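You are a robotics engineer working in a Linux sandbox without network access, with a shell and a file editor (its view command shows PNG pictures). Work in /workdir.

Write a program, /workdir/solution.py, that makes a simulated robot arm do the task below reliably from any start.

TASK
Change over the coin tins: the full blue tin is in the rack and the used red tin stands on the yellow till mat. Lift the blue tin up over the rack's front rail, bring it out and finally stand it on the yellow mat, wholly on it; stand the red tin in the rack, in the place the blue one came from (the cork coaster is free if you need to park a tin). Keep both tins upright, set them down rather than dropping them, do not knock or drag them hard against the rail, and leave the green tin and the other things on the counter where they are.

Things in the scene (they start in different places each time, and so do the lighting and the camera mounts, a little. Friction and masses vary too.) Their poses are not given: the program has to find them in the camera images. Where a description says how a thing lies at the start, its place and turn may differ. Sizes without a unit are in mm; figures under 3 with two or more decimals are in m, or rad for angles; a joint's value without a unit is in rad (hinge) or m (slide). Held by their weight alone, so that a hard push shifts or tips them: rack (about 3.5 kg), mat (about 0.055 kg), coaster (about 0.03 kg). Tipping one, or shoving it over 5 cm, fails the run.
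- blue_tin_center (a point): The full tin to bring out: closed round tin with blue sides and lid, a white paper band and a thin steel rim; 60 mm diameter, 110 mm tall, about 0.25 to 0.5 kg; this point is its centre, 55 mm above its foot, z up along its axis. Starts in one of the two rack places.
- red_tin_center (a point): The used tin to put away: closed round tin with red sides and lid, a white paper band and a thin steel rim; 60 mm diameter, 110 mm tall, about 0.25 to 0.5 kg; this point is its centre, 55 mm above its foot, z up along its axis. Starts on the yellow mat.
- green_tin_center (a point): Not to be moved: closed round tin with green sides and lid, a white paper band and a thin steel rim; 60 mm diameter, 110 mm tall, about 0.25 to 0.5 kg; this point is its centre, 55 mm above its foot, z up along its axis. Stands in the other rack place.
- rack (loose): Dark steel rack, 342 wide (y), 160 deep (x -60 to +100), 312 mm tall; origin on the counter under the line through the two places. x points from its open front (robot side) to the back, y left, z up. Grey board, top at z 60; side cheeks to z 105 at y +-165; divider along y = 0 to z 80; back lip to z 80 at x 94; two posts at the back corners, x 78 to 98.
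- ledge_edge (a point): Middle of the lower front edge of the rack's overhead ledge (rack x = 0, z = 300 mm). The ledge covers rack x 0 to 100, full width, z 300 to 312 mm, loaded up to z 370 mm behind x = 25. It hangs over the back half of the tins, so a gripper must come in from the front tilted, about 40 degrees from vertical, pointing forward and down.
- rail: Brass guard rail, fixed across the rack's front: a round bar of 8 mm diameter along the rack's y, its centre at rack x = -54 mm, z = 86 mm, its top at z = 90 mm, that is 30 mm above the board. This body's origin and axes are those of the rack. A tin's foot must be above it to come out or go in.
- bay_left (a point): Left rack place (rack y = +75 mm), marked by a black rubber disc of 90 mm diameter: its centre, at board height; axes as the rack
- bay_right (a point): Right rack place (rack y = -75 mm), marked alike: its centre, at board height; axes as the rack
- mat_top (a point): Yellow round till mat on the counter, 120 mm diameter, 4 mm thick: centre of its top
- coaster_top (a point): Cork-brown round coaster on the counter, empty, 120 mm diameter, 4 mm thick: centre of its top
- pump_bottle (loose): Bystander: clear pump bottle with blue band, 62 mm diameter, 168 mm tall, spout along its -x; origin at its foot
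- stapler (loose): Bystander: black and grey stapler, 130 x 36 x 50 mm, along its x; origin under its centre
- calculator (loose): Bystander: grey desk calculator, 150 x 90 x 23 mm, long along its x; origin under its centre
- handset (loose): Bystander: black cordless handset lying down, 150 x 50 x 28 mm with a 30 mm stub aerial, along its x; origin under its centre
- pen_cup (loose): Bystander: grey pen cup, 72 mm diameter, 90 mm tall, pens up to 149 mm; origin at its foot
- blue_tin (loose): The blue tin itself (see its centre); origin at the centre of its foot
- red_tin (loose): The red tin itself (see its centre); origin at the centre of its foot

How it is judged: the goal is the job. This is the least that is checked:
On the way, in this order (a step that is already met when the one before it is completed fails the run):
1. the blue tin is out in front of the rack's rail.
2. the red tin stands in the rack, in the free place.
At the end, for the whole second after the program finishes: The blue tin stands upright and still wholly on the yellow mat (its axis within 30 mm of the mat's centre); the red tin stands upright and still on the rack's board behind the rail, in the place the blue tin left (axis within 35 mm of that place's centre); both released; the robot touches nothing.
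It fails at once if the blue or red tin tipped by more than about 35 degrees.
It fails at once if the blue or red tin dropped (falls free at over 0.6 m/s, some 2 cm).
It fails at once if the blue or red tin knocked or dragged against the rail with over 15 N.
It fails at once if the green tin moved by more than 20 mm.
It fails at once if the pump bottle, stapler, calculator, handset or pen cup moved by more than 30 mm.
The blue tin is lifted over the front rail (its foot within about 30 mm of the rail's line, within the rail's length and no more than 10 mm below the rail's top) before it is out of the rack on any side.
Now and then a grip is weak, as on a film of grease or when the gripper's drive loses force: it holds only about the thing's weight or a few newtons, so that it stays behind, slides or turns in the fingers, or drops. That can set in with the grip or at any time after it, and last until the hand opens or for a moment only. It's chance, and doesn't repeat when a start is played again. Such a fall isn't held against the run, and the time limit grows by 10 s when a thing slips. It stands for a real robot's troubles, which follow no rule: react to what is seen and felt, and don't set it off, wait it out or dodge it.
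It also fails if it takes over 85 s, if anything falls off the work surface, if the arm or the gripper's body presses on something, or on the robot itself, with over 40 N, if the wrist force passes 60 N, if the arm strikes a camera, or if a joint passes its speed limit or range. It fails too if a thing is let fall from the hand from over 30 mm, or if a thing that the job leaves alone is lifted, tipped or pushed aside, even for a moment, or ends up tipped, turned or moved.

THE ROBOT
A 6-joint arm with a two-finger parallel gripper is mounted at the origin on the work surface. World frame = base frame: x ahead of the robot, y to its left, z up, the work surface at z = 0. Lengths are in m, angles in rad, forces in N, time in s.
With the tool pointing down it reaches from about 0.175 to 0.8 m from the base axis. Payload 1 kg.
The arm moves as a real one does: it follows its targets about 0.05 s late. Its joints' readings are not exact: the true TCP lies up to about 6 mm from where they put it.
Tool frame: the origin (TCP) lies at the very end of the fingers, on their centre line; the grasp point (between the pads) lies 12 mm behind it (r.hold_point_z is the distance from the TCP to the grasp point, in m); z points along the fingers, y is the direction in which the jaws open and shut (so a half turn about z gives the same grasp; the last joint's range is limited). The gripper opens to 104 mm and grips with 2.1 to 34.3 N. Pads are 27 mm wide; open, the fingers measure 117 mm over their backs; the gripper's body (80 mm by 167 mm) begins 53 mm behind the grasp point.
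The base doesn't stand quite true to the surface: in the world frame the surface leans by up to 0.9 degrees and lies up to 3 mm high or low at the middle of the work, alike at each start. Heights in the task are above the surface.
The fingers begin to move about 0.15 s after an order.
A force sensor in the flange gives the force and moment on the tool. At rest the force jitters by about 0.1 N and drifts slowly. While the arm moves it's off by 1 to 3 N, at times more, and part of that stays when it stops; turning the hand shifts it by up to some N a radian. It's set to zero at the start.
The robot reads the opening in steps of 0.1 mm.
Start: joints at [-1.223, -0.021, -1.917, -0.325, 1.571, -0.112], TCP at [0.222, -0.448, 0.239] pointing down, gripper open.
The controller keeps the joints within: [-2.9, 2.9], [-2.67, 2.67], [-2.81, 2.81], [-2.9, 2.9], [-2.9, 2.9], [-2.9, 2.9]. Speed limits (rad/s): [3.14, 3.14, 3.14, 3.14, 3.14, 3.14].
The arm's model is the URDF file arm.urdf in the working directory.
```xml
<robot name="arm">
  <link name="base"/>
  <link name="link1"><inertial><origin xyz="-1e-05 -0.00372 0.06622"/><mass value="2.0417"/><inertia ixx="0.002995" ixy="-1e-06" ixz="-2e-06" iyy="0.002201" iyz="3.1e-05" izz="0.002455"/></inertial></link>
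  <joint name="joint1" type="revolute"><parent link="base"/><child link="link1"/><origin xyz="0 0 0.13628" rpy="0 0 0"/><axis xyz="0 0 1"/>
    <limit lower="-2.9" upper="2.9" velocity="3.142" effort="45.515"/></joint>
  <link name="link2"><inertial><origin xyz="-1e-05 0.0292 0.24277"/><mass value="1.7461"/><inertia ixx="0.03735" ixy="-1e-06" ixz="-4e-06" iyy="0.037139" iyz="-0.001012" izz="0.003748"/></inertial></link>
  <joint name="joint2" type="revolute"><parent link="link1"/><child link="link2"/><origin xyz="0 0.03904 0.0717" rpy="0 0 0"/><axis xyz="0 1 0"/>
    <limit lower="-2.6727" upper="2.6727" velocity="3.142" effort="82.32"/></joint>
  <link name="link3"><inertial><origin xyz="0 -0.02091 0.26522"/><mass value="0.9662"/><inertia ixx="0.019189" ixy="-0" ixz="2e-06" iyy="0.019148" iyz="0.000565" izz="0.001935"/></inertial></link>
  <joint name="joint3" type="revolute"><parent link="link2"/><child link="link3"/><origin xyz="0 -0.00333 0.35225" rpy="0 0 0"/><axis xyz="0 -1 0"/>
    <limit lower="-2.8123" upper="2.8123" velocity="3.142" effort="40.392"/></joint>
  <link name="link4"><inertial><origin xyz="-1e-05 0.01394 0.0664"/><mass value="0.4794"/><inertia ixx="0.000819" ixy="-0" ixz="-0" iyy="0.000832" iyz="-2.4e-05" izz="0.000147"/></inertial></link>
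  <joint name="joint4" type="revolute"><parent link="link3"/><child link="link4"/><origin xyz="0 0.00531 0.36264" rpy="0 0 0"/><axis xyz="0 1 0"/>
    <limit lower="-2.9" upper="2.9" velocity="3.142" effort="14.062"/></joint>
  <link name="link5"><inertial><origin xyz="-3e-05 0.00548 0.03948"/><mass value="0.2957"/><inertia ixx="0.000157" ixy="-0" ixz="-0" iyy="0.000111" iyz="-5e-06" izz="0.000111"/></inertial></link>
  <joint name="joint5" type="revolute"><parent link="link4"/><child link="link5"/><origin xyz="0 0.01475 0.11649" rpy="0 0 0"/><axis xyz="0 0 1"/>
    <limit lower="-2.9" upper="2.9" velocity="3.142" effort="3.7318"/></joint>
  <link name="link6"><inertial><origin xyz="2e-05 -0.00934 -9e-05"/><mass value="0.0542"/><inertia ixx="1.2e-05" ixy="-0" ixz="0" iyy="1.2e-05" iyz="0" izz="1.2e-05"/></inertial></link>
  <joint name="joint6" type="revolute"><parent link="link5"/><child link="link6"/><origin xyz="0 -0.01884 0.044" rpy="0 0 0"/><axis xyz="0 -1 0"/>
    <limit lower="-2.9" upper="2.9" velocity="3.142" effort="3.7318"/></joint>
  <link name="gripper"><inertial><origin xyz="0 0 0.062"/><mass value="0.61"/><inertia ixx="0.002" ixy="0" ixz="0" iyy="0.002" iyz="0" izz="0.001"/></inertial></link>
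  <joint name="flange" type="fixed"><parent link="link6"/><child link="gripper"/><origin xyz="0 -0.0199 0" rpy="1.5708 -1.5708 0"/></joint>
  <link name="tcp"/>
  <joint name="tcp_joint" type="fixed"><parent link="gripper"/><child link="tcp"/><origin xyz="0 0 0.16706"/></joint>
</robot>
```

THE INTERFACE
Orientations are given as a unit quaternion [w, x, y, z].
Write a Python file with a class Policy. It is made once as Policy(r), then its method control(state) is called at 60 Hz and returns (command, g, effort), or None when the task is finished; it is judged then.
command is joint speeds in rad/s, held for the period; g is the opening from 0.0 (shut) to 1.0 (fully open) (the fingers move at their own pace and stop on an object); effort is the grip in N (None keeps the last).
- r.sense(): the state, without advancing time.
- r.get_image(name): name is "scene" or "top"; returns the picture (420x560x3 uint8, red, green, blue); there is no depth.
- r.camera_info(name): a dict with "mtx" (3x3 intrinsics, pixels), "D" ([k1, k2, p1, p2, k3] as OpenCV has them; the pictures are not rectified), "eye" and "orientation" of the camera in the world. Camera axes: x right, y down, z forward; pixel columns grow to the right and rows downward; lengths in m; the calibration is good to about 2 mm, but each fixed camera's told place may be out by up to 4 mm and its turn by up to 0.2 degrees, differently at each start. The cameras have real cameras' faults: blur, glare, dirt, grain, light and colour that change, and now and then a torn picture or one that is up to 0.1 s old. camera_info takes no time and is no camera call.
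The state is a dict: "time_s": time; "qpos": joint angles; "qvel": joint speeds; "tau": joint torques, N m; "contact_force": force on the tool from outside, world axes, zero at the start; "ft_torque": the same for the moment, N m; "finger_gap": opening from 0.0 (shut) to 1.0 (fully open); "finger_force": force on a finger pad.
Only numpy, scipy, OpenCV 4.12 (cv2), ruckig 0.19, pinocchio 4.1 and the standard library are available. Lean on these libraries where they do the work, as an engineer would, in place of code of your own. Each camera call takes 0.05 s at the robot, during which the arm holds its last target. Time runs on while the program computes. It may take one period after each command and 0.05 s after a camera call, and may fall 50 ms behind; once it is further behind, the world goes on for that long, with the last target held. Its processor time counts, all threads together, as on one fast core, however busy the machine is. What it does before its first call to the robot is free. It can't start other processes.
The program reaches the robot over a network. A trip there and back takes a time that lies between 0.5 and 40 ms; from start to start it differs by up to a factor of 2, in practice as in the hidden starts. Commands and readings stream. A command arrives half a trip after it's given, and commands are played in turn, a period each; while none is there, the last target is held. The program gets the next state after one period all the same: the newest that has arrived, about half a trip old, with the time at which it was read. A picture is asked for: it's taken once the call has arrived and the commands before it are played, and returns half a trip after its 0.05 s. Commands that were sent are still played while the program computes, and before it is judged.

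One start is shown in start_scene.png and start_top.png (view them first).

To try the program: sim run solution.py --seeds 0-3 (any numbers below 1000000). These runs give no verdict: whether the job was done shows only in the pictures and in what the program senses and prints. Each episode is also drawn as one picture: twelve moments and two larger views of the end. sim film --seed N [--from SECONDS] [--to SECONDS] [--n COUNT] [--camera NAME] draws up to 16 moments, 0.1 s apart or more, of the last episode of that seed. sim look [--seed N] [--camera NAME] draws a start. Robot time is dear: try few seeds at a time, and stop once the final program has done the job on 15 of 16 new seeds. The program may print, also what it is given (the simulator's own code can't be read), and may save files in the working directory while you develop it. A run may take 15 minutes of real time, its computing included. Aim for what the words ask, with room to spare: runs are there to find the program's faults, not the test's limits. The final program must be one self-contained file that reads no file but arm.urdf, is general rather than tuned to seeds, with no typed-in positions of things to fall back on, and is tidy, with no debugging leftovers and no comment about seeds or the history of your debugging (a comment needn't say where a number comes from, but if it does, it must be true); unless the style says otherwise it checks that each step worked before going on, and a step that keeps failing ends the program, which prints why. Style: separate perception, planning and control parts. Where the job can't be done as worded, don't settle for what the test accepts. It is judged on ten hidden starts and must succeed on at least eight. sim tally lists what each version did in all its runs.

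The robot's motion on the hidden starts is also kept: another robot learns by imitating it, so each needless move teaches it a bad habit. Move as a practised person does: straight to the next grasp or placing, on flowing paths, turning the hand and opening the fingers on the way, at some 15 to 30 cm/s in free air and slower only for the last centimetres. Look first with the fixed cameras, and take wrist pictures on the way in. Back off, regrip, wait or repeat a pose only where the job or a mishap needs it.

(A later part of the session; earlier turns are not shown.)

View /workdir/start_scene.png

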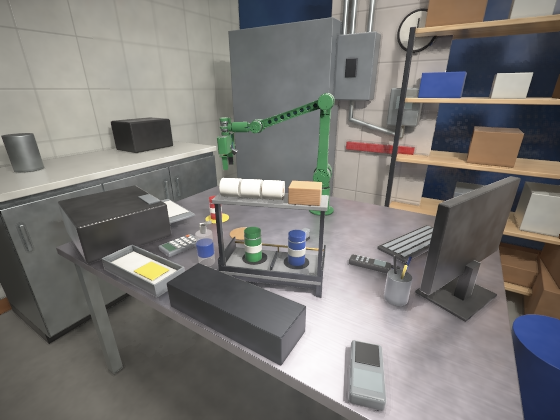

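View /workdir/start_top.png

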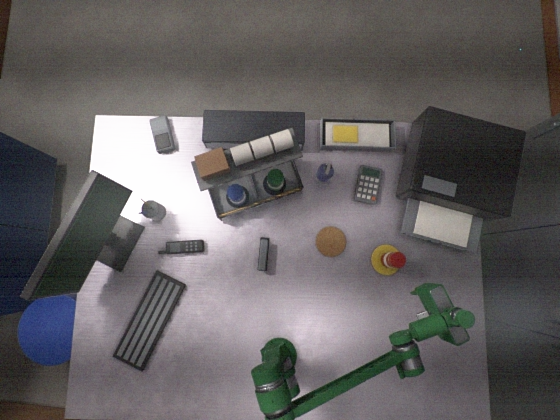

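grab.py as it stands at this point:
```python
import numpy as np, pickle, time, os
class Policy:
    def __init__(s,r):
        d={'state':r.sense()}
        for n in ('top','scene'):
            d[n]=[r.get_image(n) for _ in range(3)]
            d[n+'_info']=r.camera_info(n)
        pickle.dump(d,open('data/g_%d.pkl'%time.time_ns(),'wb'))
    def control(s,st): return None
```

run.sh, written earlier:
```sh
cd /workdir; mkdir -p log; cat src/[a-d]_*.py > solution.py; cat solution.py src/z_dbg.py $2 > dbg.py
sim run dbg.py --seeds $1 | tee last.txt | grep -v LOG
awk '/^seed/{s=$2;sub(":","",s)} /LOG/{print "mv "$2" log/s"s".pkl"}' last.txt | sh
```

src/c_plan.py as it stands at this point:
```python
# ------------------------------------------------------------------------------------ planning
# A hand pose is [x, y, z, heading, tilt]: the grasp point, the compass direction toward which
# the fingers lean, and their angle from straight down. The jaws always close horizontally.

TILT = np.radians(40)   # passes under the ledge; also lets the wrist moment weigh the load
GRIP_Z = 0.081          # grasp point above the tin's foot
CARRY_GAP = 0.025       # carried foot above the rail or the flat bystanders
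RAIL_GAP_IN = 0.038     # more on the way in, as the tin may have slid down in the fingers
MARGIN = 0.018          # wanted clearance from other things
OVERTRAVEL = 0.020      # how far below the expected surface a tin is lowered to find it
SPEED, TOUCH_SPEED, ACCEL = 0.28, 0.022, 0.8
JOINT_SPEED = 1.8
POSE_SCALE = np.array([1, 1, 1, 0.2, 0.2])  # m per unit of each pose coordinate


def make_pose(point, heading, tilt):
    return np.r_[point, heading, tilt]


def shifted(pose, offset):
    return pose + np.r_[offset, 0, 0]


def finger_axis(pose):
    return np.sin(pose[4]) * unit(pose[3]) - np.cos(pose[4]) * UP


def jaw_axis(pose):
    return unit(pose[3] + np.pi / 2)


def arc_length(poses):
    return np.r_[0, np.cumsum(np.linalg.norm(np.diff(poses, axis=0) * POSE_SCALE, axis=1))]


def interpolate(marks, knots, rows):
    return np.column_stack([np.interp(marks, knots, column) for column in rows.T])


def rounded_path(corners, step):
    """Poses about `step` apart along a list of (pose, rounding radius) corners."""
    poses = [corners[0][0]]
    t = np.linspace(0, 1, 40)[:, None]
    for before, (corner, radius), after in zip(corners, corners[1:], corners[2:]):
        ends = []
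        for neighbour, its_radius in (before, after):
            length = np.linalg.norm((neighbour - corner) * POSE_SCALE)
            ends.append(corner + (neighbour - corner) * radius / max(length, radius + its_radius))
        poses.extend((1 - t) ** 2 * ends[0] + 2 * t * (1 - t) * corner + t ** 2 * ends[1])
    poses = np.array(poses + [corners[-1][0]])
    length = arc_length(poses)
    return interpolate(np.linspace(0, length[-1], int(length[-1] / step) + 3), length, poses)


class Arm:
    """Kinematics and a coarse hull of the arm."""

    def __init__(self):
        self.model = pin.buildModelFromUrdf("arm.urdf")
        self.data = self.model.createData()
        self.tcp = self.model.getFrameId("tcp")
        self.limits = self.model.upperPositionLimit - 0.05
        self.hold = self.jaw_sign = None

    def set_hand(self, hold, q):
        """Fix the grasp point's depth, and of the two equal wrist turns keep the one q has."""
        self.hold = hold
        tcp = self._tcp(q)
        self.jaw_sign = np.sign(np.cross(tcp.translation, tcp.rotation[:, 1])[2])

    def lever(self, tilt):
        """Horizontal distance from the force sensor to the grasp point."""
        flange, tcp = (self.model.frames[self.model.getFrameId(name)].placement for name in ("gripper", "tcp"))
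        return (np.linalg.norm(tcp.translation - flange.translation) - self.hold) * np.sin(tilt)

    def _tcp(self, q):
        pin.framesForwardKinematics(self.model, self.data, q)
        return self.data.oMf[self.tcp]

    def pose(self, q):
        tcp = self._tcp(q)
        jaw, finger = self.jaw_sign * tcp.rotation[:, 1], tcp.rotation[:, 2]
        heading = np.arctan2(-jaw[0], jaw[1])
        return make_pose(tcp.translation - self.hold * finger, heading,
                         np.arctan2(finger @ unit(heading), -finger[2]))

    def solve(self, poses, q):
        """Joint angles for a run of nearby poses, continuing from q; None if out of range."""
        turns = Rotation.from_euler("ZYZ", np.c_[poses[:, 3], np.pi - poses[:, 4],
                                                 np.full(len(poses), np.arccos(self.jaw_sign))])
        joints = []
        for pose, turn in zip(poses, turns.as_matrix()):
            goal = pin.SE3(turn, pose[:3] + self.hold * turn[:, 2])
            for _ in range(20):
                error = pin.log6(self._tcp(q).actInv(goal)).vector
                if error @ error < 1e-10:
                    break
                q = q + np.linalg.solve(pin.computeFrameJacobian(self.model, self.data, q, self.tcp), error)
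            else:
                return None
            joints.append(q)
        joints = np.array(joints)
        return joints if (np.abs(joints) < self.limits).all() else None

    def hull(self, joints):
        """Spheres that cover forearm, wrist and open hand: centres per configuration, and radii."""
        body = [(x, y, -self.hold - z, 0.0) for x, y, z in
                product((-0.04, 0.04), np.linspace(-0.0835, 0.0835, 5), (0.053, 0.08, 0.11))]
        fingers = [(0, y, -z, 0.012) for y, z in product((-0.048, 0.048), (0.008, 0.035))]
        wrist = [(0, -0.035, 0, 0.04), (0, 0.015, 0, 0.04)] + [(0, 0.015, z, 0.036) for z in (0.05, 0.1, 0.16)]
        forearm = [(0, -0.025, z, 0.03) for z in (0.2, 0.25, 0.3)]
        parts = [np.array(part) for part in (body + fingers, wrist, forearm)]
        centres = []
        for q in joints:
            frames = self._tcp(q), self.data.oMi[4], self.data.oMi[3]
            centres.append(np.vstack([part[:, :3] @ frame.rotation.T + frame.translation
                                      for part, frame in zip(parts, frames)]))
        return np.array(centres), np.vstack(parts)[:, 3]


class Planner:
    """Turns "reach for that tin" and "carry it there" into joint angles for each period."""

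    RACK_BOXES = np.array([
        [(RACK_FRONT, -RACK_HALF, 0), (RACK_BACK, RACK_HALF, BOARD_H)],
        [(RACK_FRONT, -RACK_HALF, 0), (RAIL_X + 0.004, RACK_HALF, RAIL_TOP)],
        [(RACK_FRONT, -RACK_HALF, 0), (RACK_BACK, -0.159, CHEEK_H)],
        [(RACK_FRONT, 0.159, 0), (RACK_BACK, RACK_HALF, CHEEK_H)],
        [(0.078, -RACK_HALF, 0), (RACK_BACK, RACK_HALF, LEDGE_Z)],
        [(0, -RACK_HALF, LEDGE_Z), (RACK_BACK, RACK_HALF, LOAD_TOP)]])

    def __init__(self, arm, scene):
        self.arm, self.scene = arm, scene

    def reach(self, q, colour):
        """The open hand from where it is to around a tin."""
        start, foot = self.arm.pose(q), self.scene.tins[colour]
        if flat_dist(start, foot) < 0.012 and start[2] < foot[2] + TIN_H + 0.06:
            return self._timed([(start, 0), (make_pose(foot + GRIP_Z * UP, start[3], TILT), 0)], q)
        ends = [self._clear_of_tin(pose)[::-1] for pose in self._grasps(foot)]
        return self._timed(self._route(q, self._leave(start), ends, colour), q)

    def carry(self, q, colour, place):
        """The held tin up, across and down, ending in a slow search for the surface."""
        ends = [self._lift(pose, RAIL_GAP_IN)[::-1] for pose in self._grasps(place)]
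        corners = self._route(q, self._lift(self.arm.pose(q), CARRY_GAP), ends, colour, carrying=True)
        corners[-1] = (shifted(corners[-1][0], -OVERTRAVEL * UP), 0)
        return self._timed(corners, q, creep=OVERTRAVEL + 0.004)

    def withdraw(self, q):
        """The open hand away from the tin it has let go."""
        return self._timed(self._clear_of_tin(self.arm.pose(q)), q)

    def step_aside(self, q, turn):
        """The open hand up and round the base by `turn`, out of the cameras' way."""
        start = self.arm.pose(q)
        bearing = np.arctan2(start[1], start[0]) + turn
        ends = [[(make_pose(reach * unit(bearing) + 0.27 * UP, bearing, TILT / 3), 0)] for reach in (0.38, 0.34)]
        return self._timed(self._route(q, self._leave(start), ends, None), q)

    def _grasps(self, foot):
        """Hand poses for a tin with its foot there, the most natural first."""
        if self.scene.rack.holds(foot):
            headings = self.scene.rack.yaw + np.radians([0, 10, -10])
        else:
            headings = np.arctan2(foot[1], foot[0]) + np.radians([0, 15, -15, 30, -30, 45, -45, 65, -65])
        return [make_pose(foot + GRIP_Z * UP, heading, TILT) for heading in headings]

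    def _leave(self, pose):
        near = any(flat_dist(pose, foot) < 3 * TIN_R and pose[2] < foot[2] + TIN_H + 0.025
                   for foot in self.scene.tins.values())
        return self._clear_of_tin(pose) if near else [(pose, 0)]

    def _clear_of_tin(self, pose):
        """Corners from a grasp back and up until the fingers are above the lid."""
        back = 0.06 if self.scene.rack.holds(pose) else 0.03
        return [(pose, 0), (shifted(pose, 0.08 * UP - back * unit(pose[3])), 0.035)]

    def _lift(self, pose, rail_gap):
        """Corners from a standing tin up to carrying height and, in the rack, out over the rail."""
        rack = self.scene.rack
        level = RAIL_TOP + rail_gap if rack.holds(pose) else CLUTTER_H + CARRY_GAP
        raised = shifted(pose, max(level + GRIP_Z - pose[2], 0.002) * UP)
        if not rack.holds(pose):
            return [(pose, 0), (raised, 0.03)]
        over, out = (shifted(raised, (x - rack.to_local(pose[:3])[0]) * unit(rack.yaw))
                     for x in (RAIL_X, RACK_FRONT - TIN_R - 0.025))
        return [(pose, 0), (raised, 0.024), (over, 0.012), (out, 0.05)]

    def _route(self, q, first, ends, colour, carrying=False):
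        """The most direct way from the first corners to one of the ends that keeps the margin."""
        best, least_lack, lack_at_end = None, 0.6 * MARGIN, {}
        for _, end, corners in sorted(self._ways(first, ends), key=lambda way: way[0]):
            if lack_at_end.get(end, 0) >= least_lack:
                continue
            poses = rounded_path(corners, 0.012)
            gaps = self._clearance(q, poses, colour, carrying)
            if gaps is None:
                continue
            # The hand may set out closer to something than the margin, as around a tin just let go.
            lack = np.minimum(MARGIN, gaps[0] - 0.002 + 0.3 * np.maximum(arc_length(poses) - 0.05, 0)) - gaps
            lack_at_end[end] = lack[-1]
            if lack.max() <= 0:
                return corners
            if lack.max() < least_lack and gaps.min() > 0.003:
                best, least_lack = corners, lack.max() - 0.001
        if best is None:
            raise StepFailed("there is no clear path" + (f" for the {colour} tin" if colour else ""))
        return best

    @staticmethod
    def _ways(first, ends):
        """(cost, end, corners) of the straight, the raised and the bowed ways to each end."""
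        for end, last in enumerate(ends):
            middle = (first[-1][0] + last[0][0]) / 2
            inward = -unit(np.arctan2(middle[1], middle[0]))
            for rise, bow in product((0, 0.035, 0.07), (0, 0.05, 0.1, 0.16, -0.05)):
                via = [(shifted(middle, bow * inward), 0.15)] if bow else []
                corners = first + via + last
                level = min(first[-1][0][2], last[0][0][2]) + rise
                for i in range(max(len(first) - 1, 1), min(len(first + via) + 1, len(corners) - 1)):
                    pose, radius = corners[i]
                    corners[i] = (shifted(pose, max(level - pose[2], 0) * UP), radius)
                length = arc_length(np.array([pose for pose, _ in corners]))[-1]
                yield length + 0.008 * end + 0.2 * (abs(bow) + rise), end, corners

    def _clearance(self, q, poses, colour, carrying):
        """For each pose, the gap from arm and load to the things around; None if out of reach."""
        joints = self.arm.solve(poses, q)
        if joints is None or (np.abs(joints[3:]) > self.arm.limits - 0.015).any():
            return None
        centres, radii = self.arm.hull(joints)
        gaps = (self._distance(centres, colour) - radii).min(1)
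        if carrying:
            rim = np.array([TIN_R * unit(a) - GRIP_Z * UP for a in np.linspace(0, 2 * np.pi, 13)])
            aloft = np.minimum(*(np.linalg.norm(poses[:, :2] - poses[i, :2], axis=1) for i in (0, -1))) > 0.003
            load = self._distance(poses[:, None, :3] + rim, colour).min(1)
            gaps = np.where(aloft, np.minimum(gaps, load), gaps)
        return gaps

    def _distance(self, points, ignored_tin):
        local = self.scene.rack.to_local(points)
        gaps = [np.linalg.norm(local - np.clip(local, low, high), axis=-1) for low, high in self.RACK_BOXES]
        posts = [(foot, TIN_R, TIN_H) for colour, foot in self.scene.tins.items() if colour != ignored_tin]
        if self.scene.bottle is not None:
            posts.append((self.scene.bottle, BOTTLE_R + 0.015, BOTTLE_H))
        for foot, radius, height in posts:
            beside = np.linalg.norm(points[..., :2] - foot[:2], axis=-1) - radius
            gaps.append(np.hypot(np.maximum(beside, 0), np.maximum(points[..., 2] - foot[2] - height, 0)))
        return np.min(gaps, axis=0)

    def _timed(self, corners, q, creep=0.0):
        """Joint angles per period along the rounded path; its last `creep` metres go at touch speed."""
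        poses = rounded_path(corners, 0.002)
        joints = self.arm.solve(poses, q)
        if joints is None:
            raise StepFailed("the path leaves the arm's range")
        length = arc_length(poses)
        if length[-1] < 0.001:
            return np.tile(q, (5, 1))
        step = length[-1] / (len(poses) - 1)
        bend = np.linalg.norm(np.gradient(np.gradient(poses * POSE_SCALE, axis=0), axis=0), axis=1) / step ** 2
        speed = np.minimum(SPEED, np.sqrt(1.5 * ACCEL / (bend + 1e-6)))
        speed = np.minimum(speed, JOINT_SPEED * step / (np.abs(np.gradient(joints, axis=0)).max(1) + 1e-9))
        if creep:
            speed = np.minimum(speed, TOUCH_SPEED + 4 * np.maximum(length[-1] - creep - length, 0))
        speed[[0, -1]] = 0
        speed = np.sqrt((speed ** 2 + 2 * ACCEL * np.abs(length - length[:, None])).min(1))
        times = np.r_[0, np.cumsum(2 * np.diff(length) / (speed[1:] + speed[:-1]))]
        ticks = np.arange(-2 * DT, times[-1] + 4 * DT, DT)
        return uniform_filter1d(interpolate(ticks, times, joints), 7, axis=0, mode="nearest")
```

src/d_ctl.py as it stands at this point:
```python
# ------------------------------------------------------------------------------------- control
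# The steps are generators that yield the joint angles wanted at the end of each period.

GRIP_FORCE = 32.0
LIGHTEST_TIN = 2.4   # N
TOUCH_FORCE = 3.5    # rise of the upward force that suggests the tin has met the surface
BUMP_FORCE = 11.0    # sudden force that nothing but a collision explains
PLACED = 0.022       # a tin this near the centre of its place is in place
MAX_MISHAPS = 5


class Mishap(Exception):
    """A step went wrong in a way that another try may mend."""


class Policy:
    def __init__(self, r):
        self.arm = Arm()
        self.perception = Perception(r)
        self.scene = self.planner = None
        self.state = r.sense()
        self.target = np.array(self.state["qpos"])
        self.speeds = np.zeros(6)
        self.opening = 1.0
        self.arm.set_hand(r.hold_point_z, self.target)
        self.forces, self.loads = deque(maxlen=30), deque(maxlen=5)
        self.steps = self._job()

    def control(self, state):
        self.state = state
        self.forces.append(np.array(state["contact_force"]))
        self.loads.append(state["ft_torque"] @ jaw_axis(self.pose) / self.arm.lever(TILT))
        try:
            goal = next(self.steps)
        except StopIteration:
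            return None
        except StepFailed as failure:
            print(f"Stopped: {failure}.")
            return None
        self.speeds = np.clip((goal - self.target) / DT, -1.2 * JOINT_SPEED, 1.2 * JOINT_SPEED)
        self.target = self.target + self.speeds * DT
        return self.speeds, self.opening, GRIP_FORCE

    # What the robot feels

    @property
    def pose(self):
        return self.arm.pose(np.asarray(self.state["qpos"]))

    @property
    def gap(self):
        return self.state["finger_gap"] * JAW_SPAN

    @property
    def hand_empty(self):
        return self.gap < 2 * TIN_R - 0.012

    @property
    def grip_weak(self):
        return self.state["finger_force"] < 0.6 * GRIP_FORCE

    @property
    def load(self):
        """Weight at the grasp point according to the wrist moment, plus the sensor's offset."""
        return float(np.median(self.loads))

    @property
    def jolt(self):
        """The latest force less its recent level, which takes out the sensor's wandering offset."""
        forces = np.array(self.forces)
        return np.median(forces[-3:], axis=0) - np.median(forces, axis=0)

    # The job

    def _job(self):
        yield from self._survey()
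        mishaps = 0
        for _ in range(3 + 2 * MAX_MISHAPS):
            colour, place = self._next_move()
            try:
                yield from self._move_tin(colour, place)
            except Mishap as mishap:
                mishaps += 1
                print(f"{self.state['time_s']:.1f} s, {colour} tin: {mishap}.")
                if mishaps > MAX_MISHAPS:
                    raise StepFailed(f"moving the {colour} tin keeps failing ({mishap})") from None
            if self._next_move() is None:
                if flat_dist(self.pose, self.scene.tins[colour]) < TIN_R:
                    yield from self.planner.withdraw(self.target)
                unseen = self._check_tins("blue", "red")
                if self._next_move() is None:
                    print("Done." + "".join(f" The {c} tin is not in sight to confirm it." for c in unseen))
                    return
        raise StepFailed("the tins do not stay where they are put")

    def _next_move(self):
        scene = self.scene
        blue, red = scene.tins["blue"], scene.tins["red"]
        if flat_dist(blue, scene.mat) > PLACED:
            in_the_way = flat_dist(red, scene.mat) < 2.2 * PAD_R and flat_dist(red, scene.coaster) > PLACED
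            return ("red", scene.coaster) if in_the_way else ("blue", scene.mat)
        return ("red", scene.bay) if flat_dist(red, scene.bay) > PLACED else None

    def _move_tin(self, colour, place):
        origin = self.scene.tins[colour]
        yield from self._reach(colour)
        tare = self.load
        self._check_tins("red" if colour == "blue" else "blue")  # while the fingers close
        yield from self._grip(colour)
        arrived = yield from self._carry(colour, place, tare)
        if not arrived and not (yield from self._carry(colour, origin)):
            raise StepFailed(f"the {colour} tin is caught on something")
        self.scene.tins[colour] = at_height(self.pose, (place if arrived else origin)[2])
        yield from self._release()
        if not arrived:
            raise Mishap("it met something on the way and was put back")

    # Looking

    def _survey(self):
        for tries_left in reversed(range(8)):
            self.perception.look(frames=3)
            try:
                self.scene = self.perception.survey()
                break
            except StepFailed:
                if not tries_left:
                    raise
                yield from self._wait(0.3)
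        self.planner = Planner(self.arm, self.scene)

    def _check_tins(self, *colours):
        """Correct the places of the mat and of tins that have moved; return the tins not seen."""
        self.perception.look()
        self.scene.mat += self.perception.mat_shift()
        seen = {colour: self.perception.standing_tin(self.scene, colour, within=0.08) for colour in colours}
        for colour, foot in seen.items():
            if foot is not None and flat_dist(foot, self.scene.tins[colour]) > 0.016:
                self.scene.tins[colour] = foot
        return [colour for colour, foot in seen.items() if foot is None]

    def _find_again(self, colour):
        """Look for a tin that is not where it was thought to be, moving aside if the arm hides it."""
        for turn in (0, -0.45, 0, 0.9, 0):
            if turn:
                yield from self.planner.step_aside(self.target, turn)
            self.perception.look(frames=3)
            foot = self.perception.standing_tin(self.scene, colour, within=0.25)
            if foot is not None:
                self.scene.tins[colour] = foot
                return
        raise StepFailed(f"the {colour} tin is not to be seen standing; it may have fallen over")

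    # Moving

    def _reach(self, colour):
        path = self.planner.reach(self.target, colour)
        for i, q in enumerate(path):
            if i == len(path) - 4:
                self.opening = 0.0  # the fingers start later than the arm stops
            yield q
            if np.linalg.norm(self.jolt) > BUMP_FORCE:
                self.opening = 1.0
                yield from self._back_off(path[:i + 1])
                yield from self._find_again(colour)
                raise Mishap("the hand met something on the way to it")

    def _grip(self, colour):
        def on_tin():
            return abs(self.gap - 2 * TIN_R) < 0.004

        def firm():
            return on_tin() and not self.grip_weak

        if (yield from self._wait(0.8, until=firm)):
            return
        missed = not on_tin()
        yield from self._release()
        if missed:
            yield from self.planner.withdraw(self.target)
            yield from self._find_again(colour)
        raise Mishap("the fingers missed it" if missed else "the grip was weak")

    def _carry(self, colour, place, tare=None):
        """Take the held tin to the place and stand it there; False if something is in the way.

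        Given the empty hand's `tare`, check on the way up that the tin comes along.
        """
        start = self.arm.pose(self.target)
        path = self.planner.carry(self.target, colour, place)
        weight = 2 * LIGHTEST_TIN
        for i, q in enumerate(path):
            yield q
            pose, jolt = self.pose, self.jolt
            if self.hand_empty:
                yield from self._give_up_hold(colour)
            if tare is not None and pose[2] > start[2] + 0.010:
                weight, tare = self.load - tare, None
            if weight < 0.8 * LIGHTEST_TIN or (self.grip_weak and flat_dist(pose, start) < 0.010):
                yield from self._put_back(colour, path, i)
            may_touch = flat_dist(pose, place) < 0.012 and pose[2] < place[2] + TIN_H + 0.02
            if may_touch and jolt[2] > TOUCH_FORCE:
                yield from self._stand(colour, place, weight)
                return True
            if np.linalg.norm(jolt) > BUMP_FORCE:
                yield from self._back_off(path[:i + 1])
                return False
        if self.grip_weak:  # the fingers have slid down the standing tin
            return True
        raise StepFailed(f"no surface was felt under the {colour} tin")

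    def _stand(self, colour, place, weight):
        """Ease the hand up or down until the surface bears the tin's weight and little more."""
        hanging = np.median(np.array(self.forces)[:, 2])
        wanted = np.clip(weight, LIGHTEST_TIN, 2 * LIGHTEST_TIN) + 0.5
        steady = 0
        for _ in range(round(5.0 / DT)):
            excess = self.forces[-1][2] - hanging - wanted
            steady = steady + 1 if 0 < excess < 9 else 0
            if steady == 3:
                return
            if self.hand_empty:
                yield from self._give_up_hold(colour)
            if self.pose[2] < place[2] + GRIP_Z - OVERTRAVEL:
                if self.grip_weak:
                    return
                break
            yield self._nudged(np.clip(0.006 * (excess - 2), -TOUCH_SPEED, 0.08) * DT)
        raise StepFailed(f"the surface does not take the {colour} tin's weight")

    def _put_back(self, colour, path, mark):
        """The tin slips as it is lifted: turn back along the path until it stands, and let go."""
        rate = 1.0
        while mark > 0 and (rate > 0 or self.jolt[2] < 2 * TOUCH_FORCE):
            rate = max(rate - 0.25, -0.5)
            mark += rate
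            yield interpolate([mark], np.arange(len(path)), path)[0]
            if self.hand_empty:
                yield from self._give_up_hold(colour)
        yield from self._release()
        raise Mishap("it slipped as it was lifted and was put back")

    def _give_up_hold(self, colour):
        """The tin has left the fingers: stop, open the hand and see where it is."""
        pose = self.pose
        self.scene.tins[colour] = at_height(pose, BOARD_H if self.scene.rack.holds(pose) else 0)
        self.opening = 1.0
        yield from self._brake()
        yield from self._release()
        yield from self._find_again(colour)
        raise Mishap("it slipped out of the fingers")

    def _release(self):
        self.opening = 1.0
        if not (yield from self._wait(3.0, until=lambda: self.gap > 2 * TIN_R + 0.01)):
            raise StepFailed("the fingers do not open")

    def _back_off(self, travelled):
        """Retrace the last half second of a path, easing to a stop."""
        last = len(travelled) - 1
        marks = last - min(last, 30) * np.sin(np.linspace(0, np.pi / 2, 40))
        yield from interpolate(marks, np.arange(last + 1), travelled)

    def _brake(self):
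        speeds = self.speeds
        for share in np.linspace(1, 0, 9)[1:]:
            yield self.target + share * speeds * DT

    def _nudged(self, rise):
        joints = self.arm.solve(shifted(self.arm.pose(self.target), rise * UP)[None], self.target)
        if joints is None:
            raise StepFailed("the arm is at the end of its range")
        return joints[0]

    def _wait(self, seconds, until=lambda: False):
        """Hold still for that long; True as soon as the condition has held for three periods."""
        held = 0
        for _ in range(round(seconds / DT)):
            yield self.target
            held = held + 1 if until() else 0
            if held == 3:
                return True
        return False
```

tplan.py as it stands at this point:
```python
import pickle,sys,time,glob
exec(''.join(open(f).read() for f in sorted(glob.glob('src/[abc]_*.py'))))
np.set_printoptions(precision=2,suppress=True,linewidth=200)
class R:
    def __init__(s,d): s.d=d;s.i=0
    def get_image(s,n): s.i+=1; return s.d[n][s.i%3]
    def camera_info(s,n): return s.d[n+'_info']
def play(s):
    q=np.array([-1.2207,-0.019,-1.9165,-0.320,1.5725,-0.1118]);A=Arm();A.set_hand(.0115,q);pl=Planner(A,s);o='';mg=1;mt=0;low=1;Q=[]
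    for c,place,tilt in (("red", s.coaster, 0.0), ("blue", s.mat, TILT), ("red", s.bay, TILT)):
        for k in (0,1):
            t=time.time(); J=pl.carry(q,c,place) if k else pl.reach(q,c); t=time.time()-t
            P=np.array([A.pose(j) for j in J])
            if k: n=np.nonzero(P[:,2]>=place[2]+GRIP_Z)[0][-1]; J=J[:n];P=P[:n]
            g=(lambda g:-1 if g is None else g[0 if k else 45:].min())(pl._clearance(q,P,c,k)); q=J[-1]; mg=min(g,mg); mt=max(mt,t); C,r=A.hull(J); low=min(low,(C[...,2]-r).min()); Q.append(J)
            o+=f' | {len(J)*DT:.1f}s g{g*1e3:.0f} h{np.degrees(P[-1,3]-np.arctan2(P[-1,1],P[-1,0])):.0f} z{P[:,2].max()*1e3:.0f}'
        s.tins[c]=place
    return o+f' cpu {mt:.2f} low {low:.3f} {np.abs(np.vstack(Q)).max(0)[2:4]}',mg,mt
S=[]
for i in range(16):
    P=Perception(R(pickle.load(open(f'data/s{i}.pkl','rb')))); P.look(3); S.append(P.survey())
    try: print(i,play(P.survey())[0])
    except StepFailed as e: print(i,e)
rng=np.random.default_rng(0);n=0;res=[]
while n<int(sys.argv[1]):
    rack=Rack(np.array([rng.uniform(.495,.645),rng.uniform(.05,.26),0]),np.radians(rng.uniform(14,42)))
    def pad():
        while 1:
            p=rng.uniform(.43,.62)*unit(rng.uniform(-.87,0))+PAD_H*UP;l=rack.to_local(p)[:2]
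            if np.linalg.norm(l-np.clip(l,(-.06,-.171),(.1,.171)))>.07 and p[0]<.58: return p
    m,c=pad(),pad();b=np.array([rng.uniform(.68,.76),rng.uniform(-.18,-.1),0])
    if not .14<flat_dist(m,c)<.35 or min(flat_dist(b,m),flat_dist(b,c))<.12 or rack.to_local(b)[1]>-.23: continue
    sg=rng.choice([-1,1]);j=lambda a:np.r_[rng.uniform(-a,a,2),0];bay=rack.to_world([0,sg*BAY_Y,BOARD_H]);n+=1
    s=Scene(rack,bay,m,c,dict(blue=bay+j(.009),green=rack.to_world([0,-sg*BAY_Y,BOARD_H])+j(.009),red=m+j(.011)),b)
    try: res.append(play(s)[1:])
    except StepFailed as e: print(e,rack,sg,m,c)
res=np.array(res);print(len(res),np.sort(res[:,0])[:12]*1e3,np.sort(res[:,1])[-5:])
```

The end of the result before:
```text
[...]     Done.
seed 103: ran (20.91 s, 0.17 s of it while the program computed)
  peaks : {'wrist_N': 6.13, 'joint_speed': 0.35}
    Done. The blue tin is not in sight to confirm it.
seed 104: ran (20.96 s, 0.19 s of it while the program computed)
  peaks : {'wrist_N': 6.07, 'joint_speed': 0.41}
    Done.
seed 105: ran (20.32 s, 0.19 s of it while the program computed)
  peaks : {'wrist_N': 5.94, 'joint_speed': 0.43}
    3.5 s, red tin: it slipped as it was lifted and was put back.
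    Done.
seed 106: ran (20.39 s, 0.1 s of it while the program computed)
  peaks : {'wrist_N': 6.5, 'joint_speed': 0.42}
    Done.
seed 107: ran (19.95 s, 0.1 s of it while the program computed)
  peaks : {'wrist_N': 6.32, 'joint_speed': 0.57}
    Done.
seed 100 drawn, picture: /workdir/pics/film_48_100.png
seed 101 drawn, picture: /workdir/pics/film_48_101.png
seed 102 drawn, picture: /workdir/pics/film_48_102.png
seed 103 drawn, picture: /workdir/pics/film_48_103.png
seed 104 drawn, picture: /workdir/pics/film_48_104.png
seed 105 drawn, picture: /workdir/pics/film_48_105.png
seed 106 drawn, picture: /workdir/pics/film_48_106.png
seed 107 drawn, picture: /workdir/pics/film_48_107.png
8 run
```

```bash
cd /workdir; python - <<'E'
def rep(a,b):
    global s
    assert a in s,a
    s=s.replace(a,b)
def cut(a,b,new):
    global s
    s=s[:s.index(a)]+new+s[s.index(b):]
s=open('src/c_plan.py').read()
cut('def finger_axis','def jaw_axis','')
open('src/c_plan.py','w').write(s)
s=open('src/d_ctl.py').read()
rep('        origin = self.scene.tins[colour]\n','')
cut('        arrived = yield','    # Looking','''        yield from self._carry(colour, place, tare)
        self.scene.tins[colour] = at_height(self.pose, place[2])
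        yield from self._release()

''')
rep('''    # The job
''','''    def _touches(self, place):
        """Whether the held tin seems to have met the surface at that place."""
        pose = self.pose
        return flat_dist(pose, place) < 0.012 and pose[2] < place[2] + TIN_H + 0.02 and self.jolt[2] > TOUCH_FORCE

    # The job
''')
cut('    def _carry(','    def _stand(','''    def _carry(self, colour, place, tare):
        """Take the held tin to the place and stand it there; `tare` is the empty hand's load."""
        start = self.arm.pose(self.target)
        path = self.planner.carry(self.target, colour, place)
        weight, weighed = LIGHTEST_TIN, False
        for i, q in enumerate(path):
            yield q
            pose = self.pose
            if self.hand_empty:
                yield from self._give_up_hold(colour)
            if not weighed and pose[2] > start[2] + 0.010:
                weight, weighed = self.load - tare, True
            if weight < 0.8 * LIGHTEST_TIN or (self.grip_weak and flat_dist(pose, start) < 0.010):
                yield from self._put_back(colour, path, i, rate=1.0)
                raise Mishap("it slipped as it was lifted and was put back")
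            if self._touches(place):
                yield from self._stand(colour, place, weight)
                return
            if np.linalg.norm(self.jolt) > BUMP_FORCE:
                yield from self._put_back(colour, path, i, rate=0.0)
                raise Mishap("it met something on the way and was put back")
        if not self.grip_weak:  # weak fingers slide down the standing tin without feeling the surface
            raise StepFailed(f"no surface was felt under the {colour} tin")

''')
cut('    def _put_back(','    def _give_up_hold(','''    def _put_back(self, colour, path, mark, rate):
        """Turn back at period `mark` of a carrying path, stand the tin where it was, and let go."""
        origin = self.scene.tins[colour]
        while mark > 0:
            rate = max(rate - 0.25, -0.5)
            mark += rate
            yield interpolate([mark], np.arange(len(path)), path)[0]
            if self.hand_empty:
                yield from self._give_up_hold(colour)
            if self._touches(origin) and self.jolt[2] > 2 * TOUCH_FORCE:
                yield from self._stand(colour, origin, HEAVIEST_TIN)
                break
        yield from self._release()

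''')
rep('LIGHTEST_TIN = 2.4   # N','LIGHTEST_TIN, HEAVIEST_TIN = 2.4, 4.9  # N')
rep('2 * LIGHTEST_TIN','HEAVIEST_TIN')
open('src/d_ctl.py','w').write(s)
E
cat > inj3.py <<'E'

_Q = Policy
class Policy(_Q):
    n=0; was=False; t0=0
    def control(s, st):
        t=st['time_s']
        if s.n==2 and 1.25<t-s.t0<1.33: st=dict(st,contact_force=st['contact_force']+[14,0,0])
        out=super().control(st)
        if out is None: return None
        v,g,e=out
        if g==0 and not s.was: s.n+=1; s.t0=t
        s.was=g==0
        return v,g,2.1 if s.n==4 and g==0 and t-s.t0>0.72 else e
E
sh run.sh 18 inj3.py
```

```text
seed 18: ran (25.75 s, 0.17 s of it while the program computed)
  peaks : {'wrist_N': 7.39, 'joint_speed': 0.36}
    11.8 s, blue tin: it met something on the way and was put back.
    19.2 s, red tin: it slipped as it was lifted and was put back.
    Done.
     blue [-2.6 -4.6] red [ 6.5 -3.6] green [0.8 0.5] touch [5, 9, 62] dips [] jolt 11.0
1 run
seed 18 drawn, picture: /workdir/pics/film_49_18.png
```

```bash
cd /workdir; cat src/[a-d]_*.py > solution.py; for r in 200-207 208-215; do sim run solution.py --seeds $r | grep -v -e printed: -e drawn | sed "s,(forces.*limit),,"; done; sim tally | tail -4
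python - <<'E'
import cv2,glob,numpy as np
T=[]
for s in range(200,216):
    im=cv2.imread(glob.glob(f'pics/film_*_{s}.png')[0]); T.append(cv2.resize(np.hstack([im[815:1015,190:460],im[820:1020,770:1020]]),None,fx=.95,fy=.95))
cv2.imwrite('pics/end.png',np.vstack([np.hstack(T[k:k+4]) for k in range(0,16,4)]))
E
```

View /workdir/pics/end.png

```text
seed 200: ran (31.72 s, 0.17 s of it while the program computed)
  peaks : {'wrist_N': 5.73, 'joint_speed': 0.4}
    10.7 s, blue tin: the fingers missed it.
    14.1 s, blue tin: the fingers missed it.
    17.5 s, blue tin: the fingers missed it.
    21.0 s, blue tin: the fingers missed it.
    24.3 s, blue tin: the fingers missed it.
    30.0 s, blue tin: the fingers missed it.
    Stopped: moving the blue tin keeps failing (the fingers missed it).
seed 201: ran (19.56 s, 0.17 s of it while the program computed)
  peaks : {'wrist_N': 5.81, 'joint_speed': 0.41}
    Done. The blue tin is not in sight to confirm it.
seed 202: ran (19.57 s, 0.19 s of it while the program computed)
  peaks : {'wrist_N': 5.71, 'joint_speed': 0.57}
    Done.
seed 203: ran (20.26 s, 0.12 s of it while the program computed)
  peaks : {'wrist_N': 5.93, 'joint_speed': 0.49}
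    Done.
seed 204: ran (19.22 s, 0.15 s of it while the program computed)
  peaks : {'wrist_N': 6.54, 'joint_speed': 0.43}
    Done. The blue tin is not in sight to confirm it.
seed 205: ran (21.04 s, 0.11 s of it while the program computed)
  peaks : {'wrist_N': 5.51, 'joint_speed': 0.35}
    Done.
seed 206: ran (19.25 s, 0.53 s of it while the program computed)
  peaks : {'wrist_N': 6.5, 'joint_speed': 0.46}
    Done.
seed 207: ran (18.81 s, 0.19 s of it while the program computed)
  peaks : {'wrist_N': 6.08, 'joint_speed': 0.54}
    Done.
8 run
seed 208: ran (19.19 s, 0.26 s of it while the program computed)
  peaks : {'wrist_N': 6.37, 'joint_speed': 0.41}
    Done.
seed 209: ran (21.27 s, 0.26 s of it while the program computed)
  peaks : {'wrist_N': 6.59, 'joint_speed': 0.57}
    Done.
seed 210: ran (18.62 s, 0.24 s of it while the program computed)
  peaks : {'wrist_N': 6.26, 'joint_speed': 0.52}
    Done.
seed 211: ran (21.11 s, 0.1 s of it while the program computed)
  peaks : {'wrist_N': 5.94, 'joint_speed': 0.33}
    Done.
seed 212: ran (18.44 s, 0.21 s of it while the program computed)
  peaks : {'wrist_N': 6.03, 'joint_speed': 0.57}
    Done.
seed 213: ran (20.41 s, 0.17 s of it while the program computed)
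  peaks : {'wrist_N': 5.98, 'joint_speed': 0.45}
    Done. The blue tin is not in sight to confirm it.
seed 214: ran (19.87 s, 0.1 s of it while the program computed)
  peaks : {'wrist_N': 6.15, 'joint_speed': 0.44}
    Done.
seed 215: ran (20.57 s, 0.11 s of it while the program computed)
  peaks : {'wrist_N': 5.7, 'joint_speed': 0.37}
    Done.
8 run
version 15, dbg.py: 1 runs, on seeds 17; peak wrist force 7 N, highest fall 2 mm, largest shift of a thing to be left alone 0 mm
version 16, solution.py: 8 runs, on seeds 100-107; peak wrist force 6 N, highest fall 0 mm, largest shift of a thing to be left alone 0 mm
version 17, dbg.py: 1 runs, on seeds 18; peak wrist force 7 N, highest fall 0 mm, largest shift of a thing to be left alone 0 mm
version 18, solution.py as it stands: 16 runs, on seeds 200-215; peak wrist force 7 N, highest fall 0 mm, largest shift of a thing to be left alone 26 mm
```

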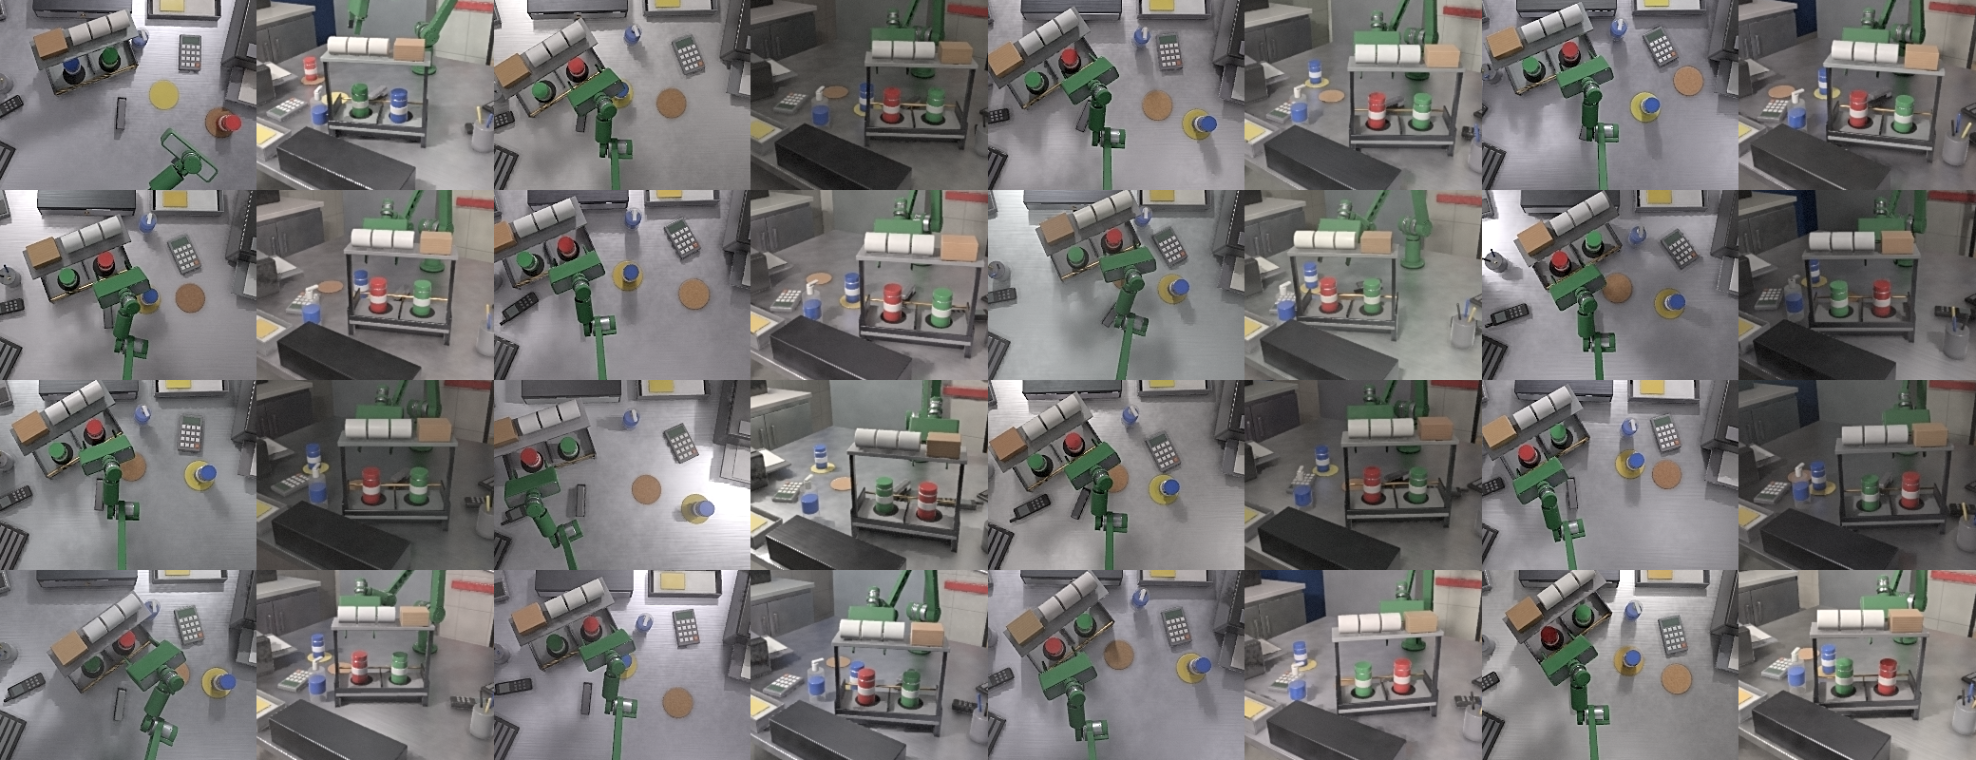

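```bash
cd /workdir; cp pics/film_*_200.png pics/f200.png; sim run grab.py --seeds 200 | tail -1; mv data/g_* data/s16.pkl; cat > t3.py <<'E'
exec(open('tplan.py').read().split('def play')[0])
for i in range(int(sys.argv[1])):
    d=pickle.load(open(f'data/s{i}.pkl','rb'));P=Perception(R(d)); P.look(3)
    for b,g in product(P.top.search("blue", BOARD_H, TIN_R, LID),P.top.search("green", BOARD_H, TIN_R, LID,count=20)):
        if abs(flat_dist(b.foot,g.foot)-.15)<.03:
            print(i,b.foot[:2],g.foot[:2],np.array([flat_dist(b.foot,g.foot)*1e3,b.cover,g.cover,P._fit_rail(b.foot,g.foot)[1],P.side.fit('blue',b.foot,TIN_R,BODY).cover,P.side.fit('green',g.foot,TIN_R,BODY).cover]))
    if i==16: cv2.imwrite('pics/z.png',np.hstack([cv2.resize(d[n][0][sl],None,fx=4,fy=4,interpolation=cv2.INTER_CUBIC) for n,sl in (('top',np.s_[140:290,170:420]),('scene',np.s_[160:310,160:380]))])[...,::-1]); print([(m.foot,m.cover) for m in P.top.search("blue", BOARD_H, TIN_R, LID)])
E
python t3.py 17
```

View /workdir/pics/z.png

```text
1 run
0 [0.53 0.15] [0.58 0.  ] [155.15   1.     1.    27.53   0.89   0.88]
0 [ 0.66 -0.14] [0.58 0.  ] [163.81   0.84   1.     4.81   0.54   0.88]
0 [ 0.66 -0.14] [ 0.67 -0.29] [146.46   0.84   0.62   0.32   0.54   0.3 ]
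1 [0.62 0.13] [0.54 0.24] [134.32   1.     1.    30.48   0.83   0.82]
2 [0.59 0.29] [0.64 0.14] [163.38   1.     1.    31.77   0.89   0.85]
3 [0.51 0.14] [ 0.57 -0.01] [159.48   0.87   0.78  28.67   0.89   0.88]
3 [ 0.71 -0.13] [ 0.62 -0.26] [163.58   0.89   0.7    0.07   0.54   0.18]
4 [0.64 0.1 ] [0.58 0.24] [150.97   1.     1.    30.93   0.78   0.89]
5 [0.55 0.02] [0.47 0.15] [150.5    0.81   0.92  31.07   0.87   0.86]
6 [0.55 0.27] [0.6  0.13] [149.82   1.     1.    30.92   0.88   0.89]
6 [ 0.65 -0.12] [ 0.65 -0.25] [134.16   0.88   0.66   2.02   0.55   0.31]
6 [0.54 0.44] [0.57 0.58] [148.99   0.77   0.7    0.11   0.35   0.17]
7 [0.49 0.23] [0.58 0.11] [152.16   1.     1.    27.84   0.88   0.88]
8 [0.54 0.15] [0.63 0.02] [158.38   1.     1.    32.62   0.89   0.85]
8 [ 0.72 -0.12] [0.63 0.02] [171.74   0.85   1.     9.06   0.57   0.85]
9 [0.56 0.22] [0.61 0.08] [143.87   1.     1.    33.33   0.88   0.88]
10 [0.56 0.22] [0.62 0.07] [157.71   1.     1.    39.46   0.88   0.87]
11 [0.55 0.25] [0.62 0.12] [150.66   1.     1.    31.42   0.88   0.78]
12 [0.59 0.32] [0.64 0.19] [141.44   1.     1.    18.84   0.87   0.87]
12 [0.54 0.45] [0.56 0.58] [132.55   0.77   0.55   0.05   0.23   0.02]
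13 [0.56 0.21] [0.62 0.07] [149.25   1.     1.    18.36   0.87   0.85]
14 [0.62 0.03] [0.53 0.14] [144.02   1.     0.99  27.59   0.89   0.88]
15 [0.61 0.21] [0.65 0.08] [142.47   1.     1.    27.86   0.9    0.65]
16 [ 0.67 -0.13] [0.61 0.  ] [147.05   0.9    1.     8.9    0.55   0.87]
16 [0.58 0.14] [0.61 0.  ] [146.05   0.68   1.    22.69   0.89   0.87]
[(array([ 0.67, -0.13,  0.06]), 0.8978790640830994), (array([0.58, 0.14, 0.06]), 0.6849283576011658)]
```

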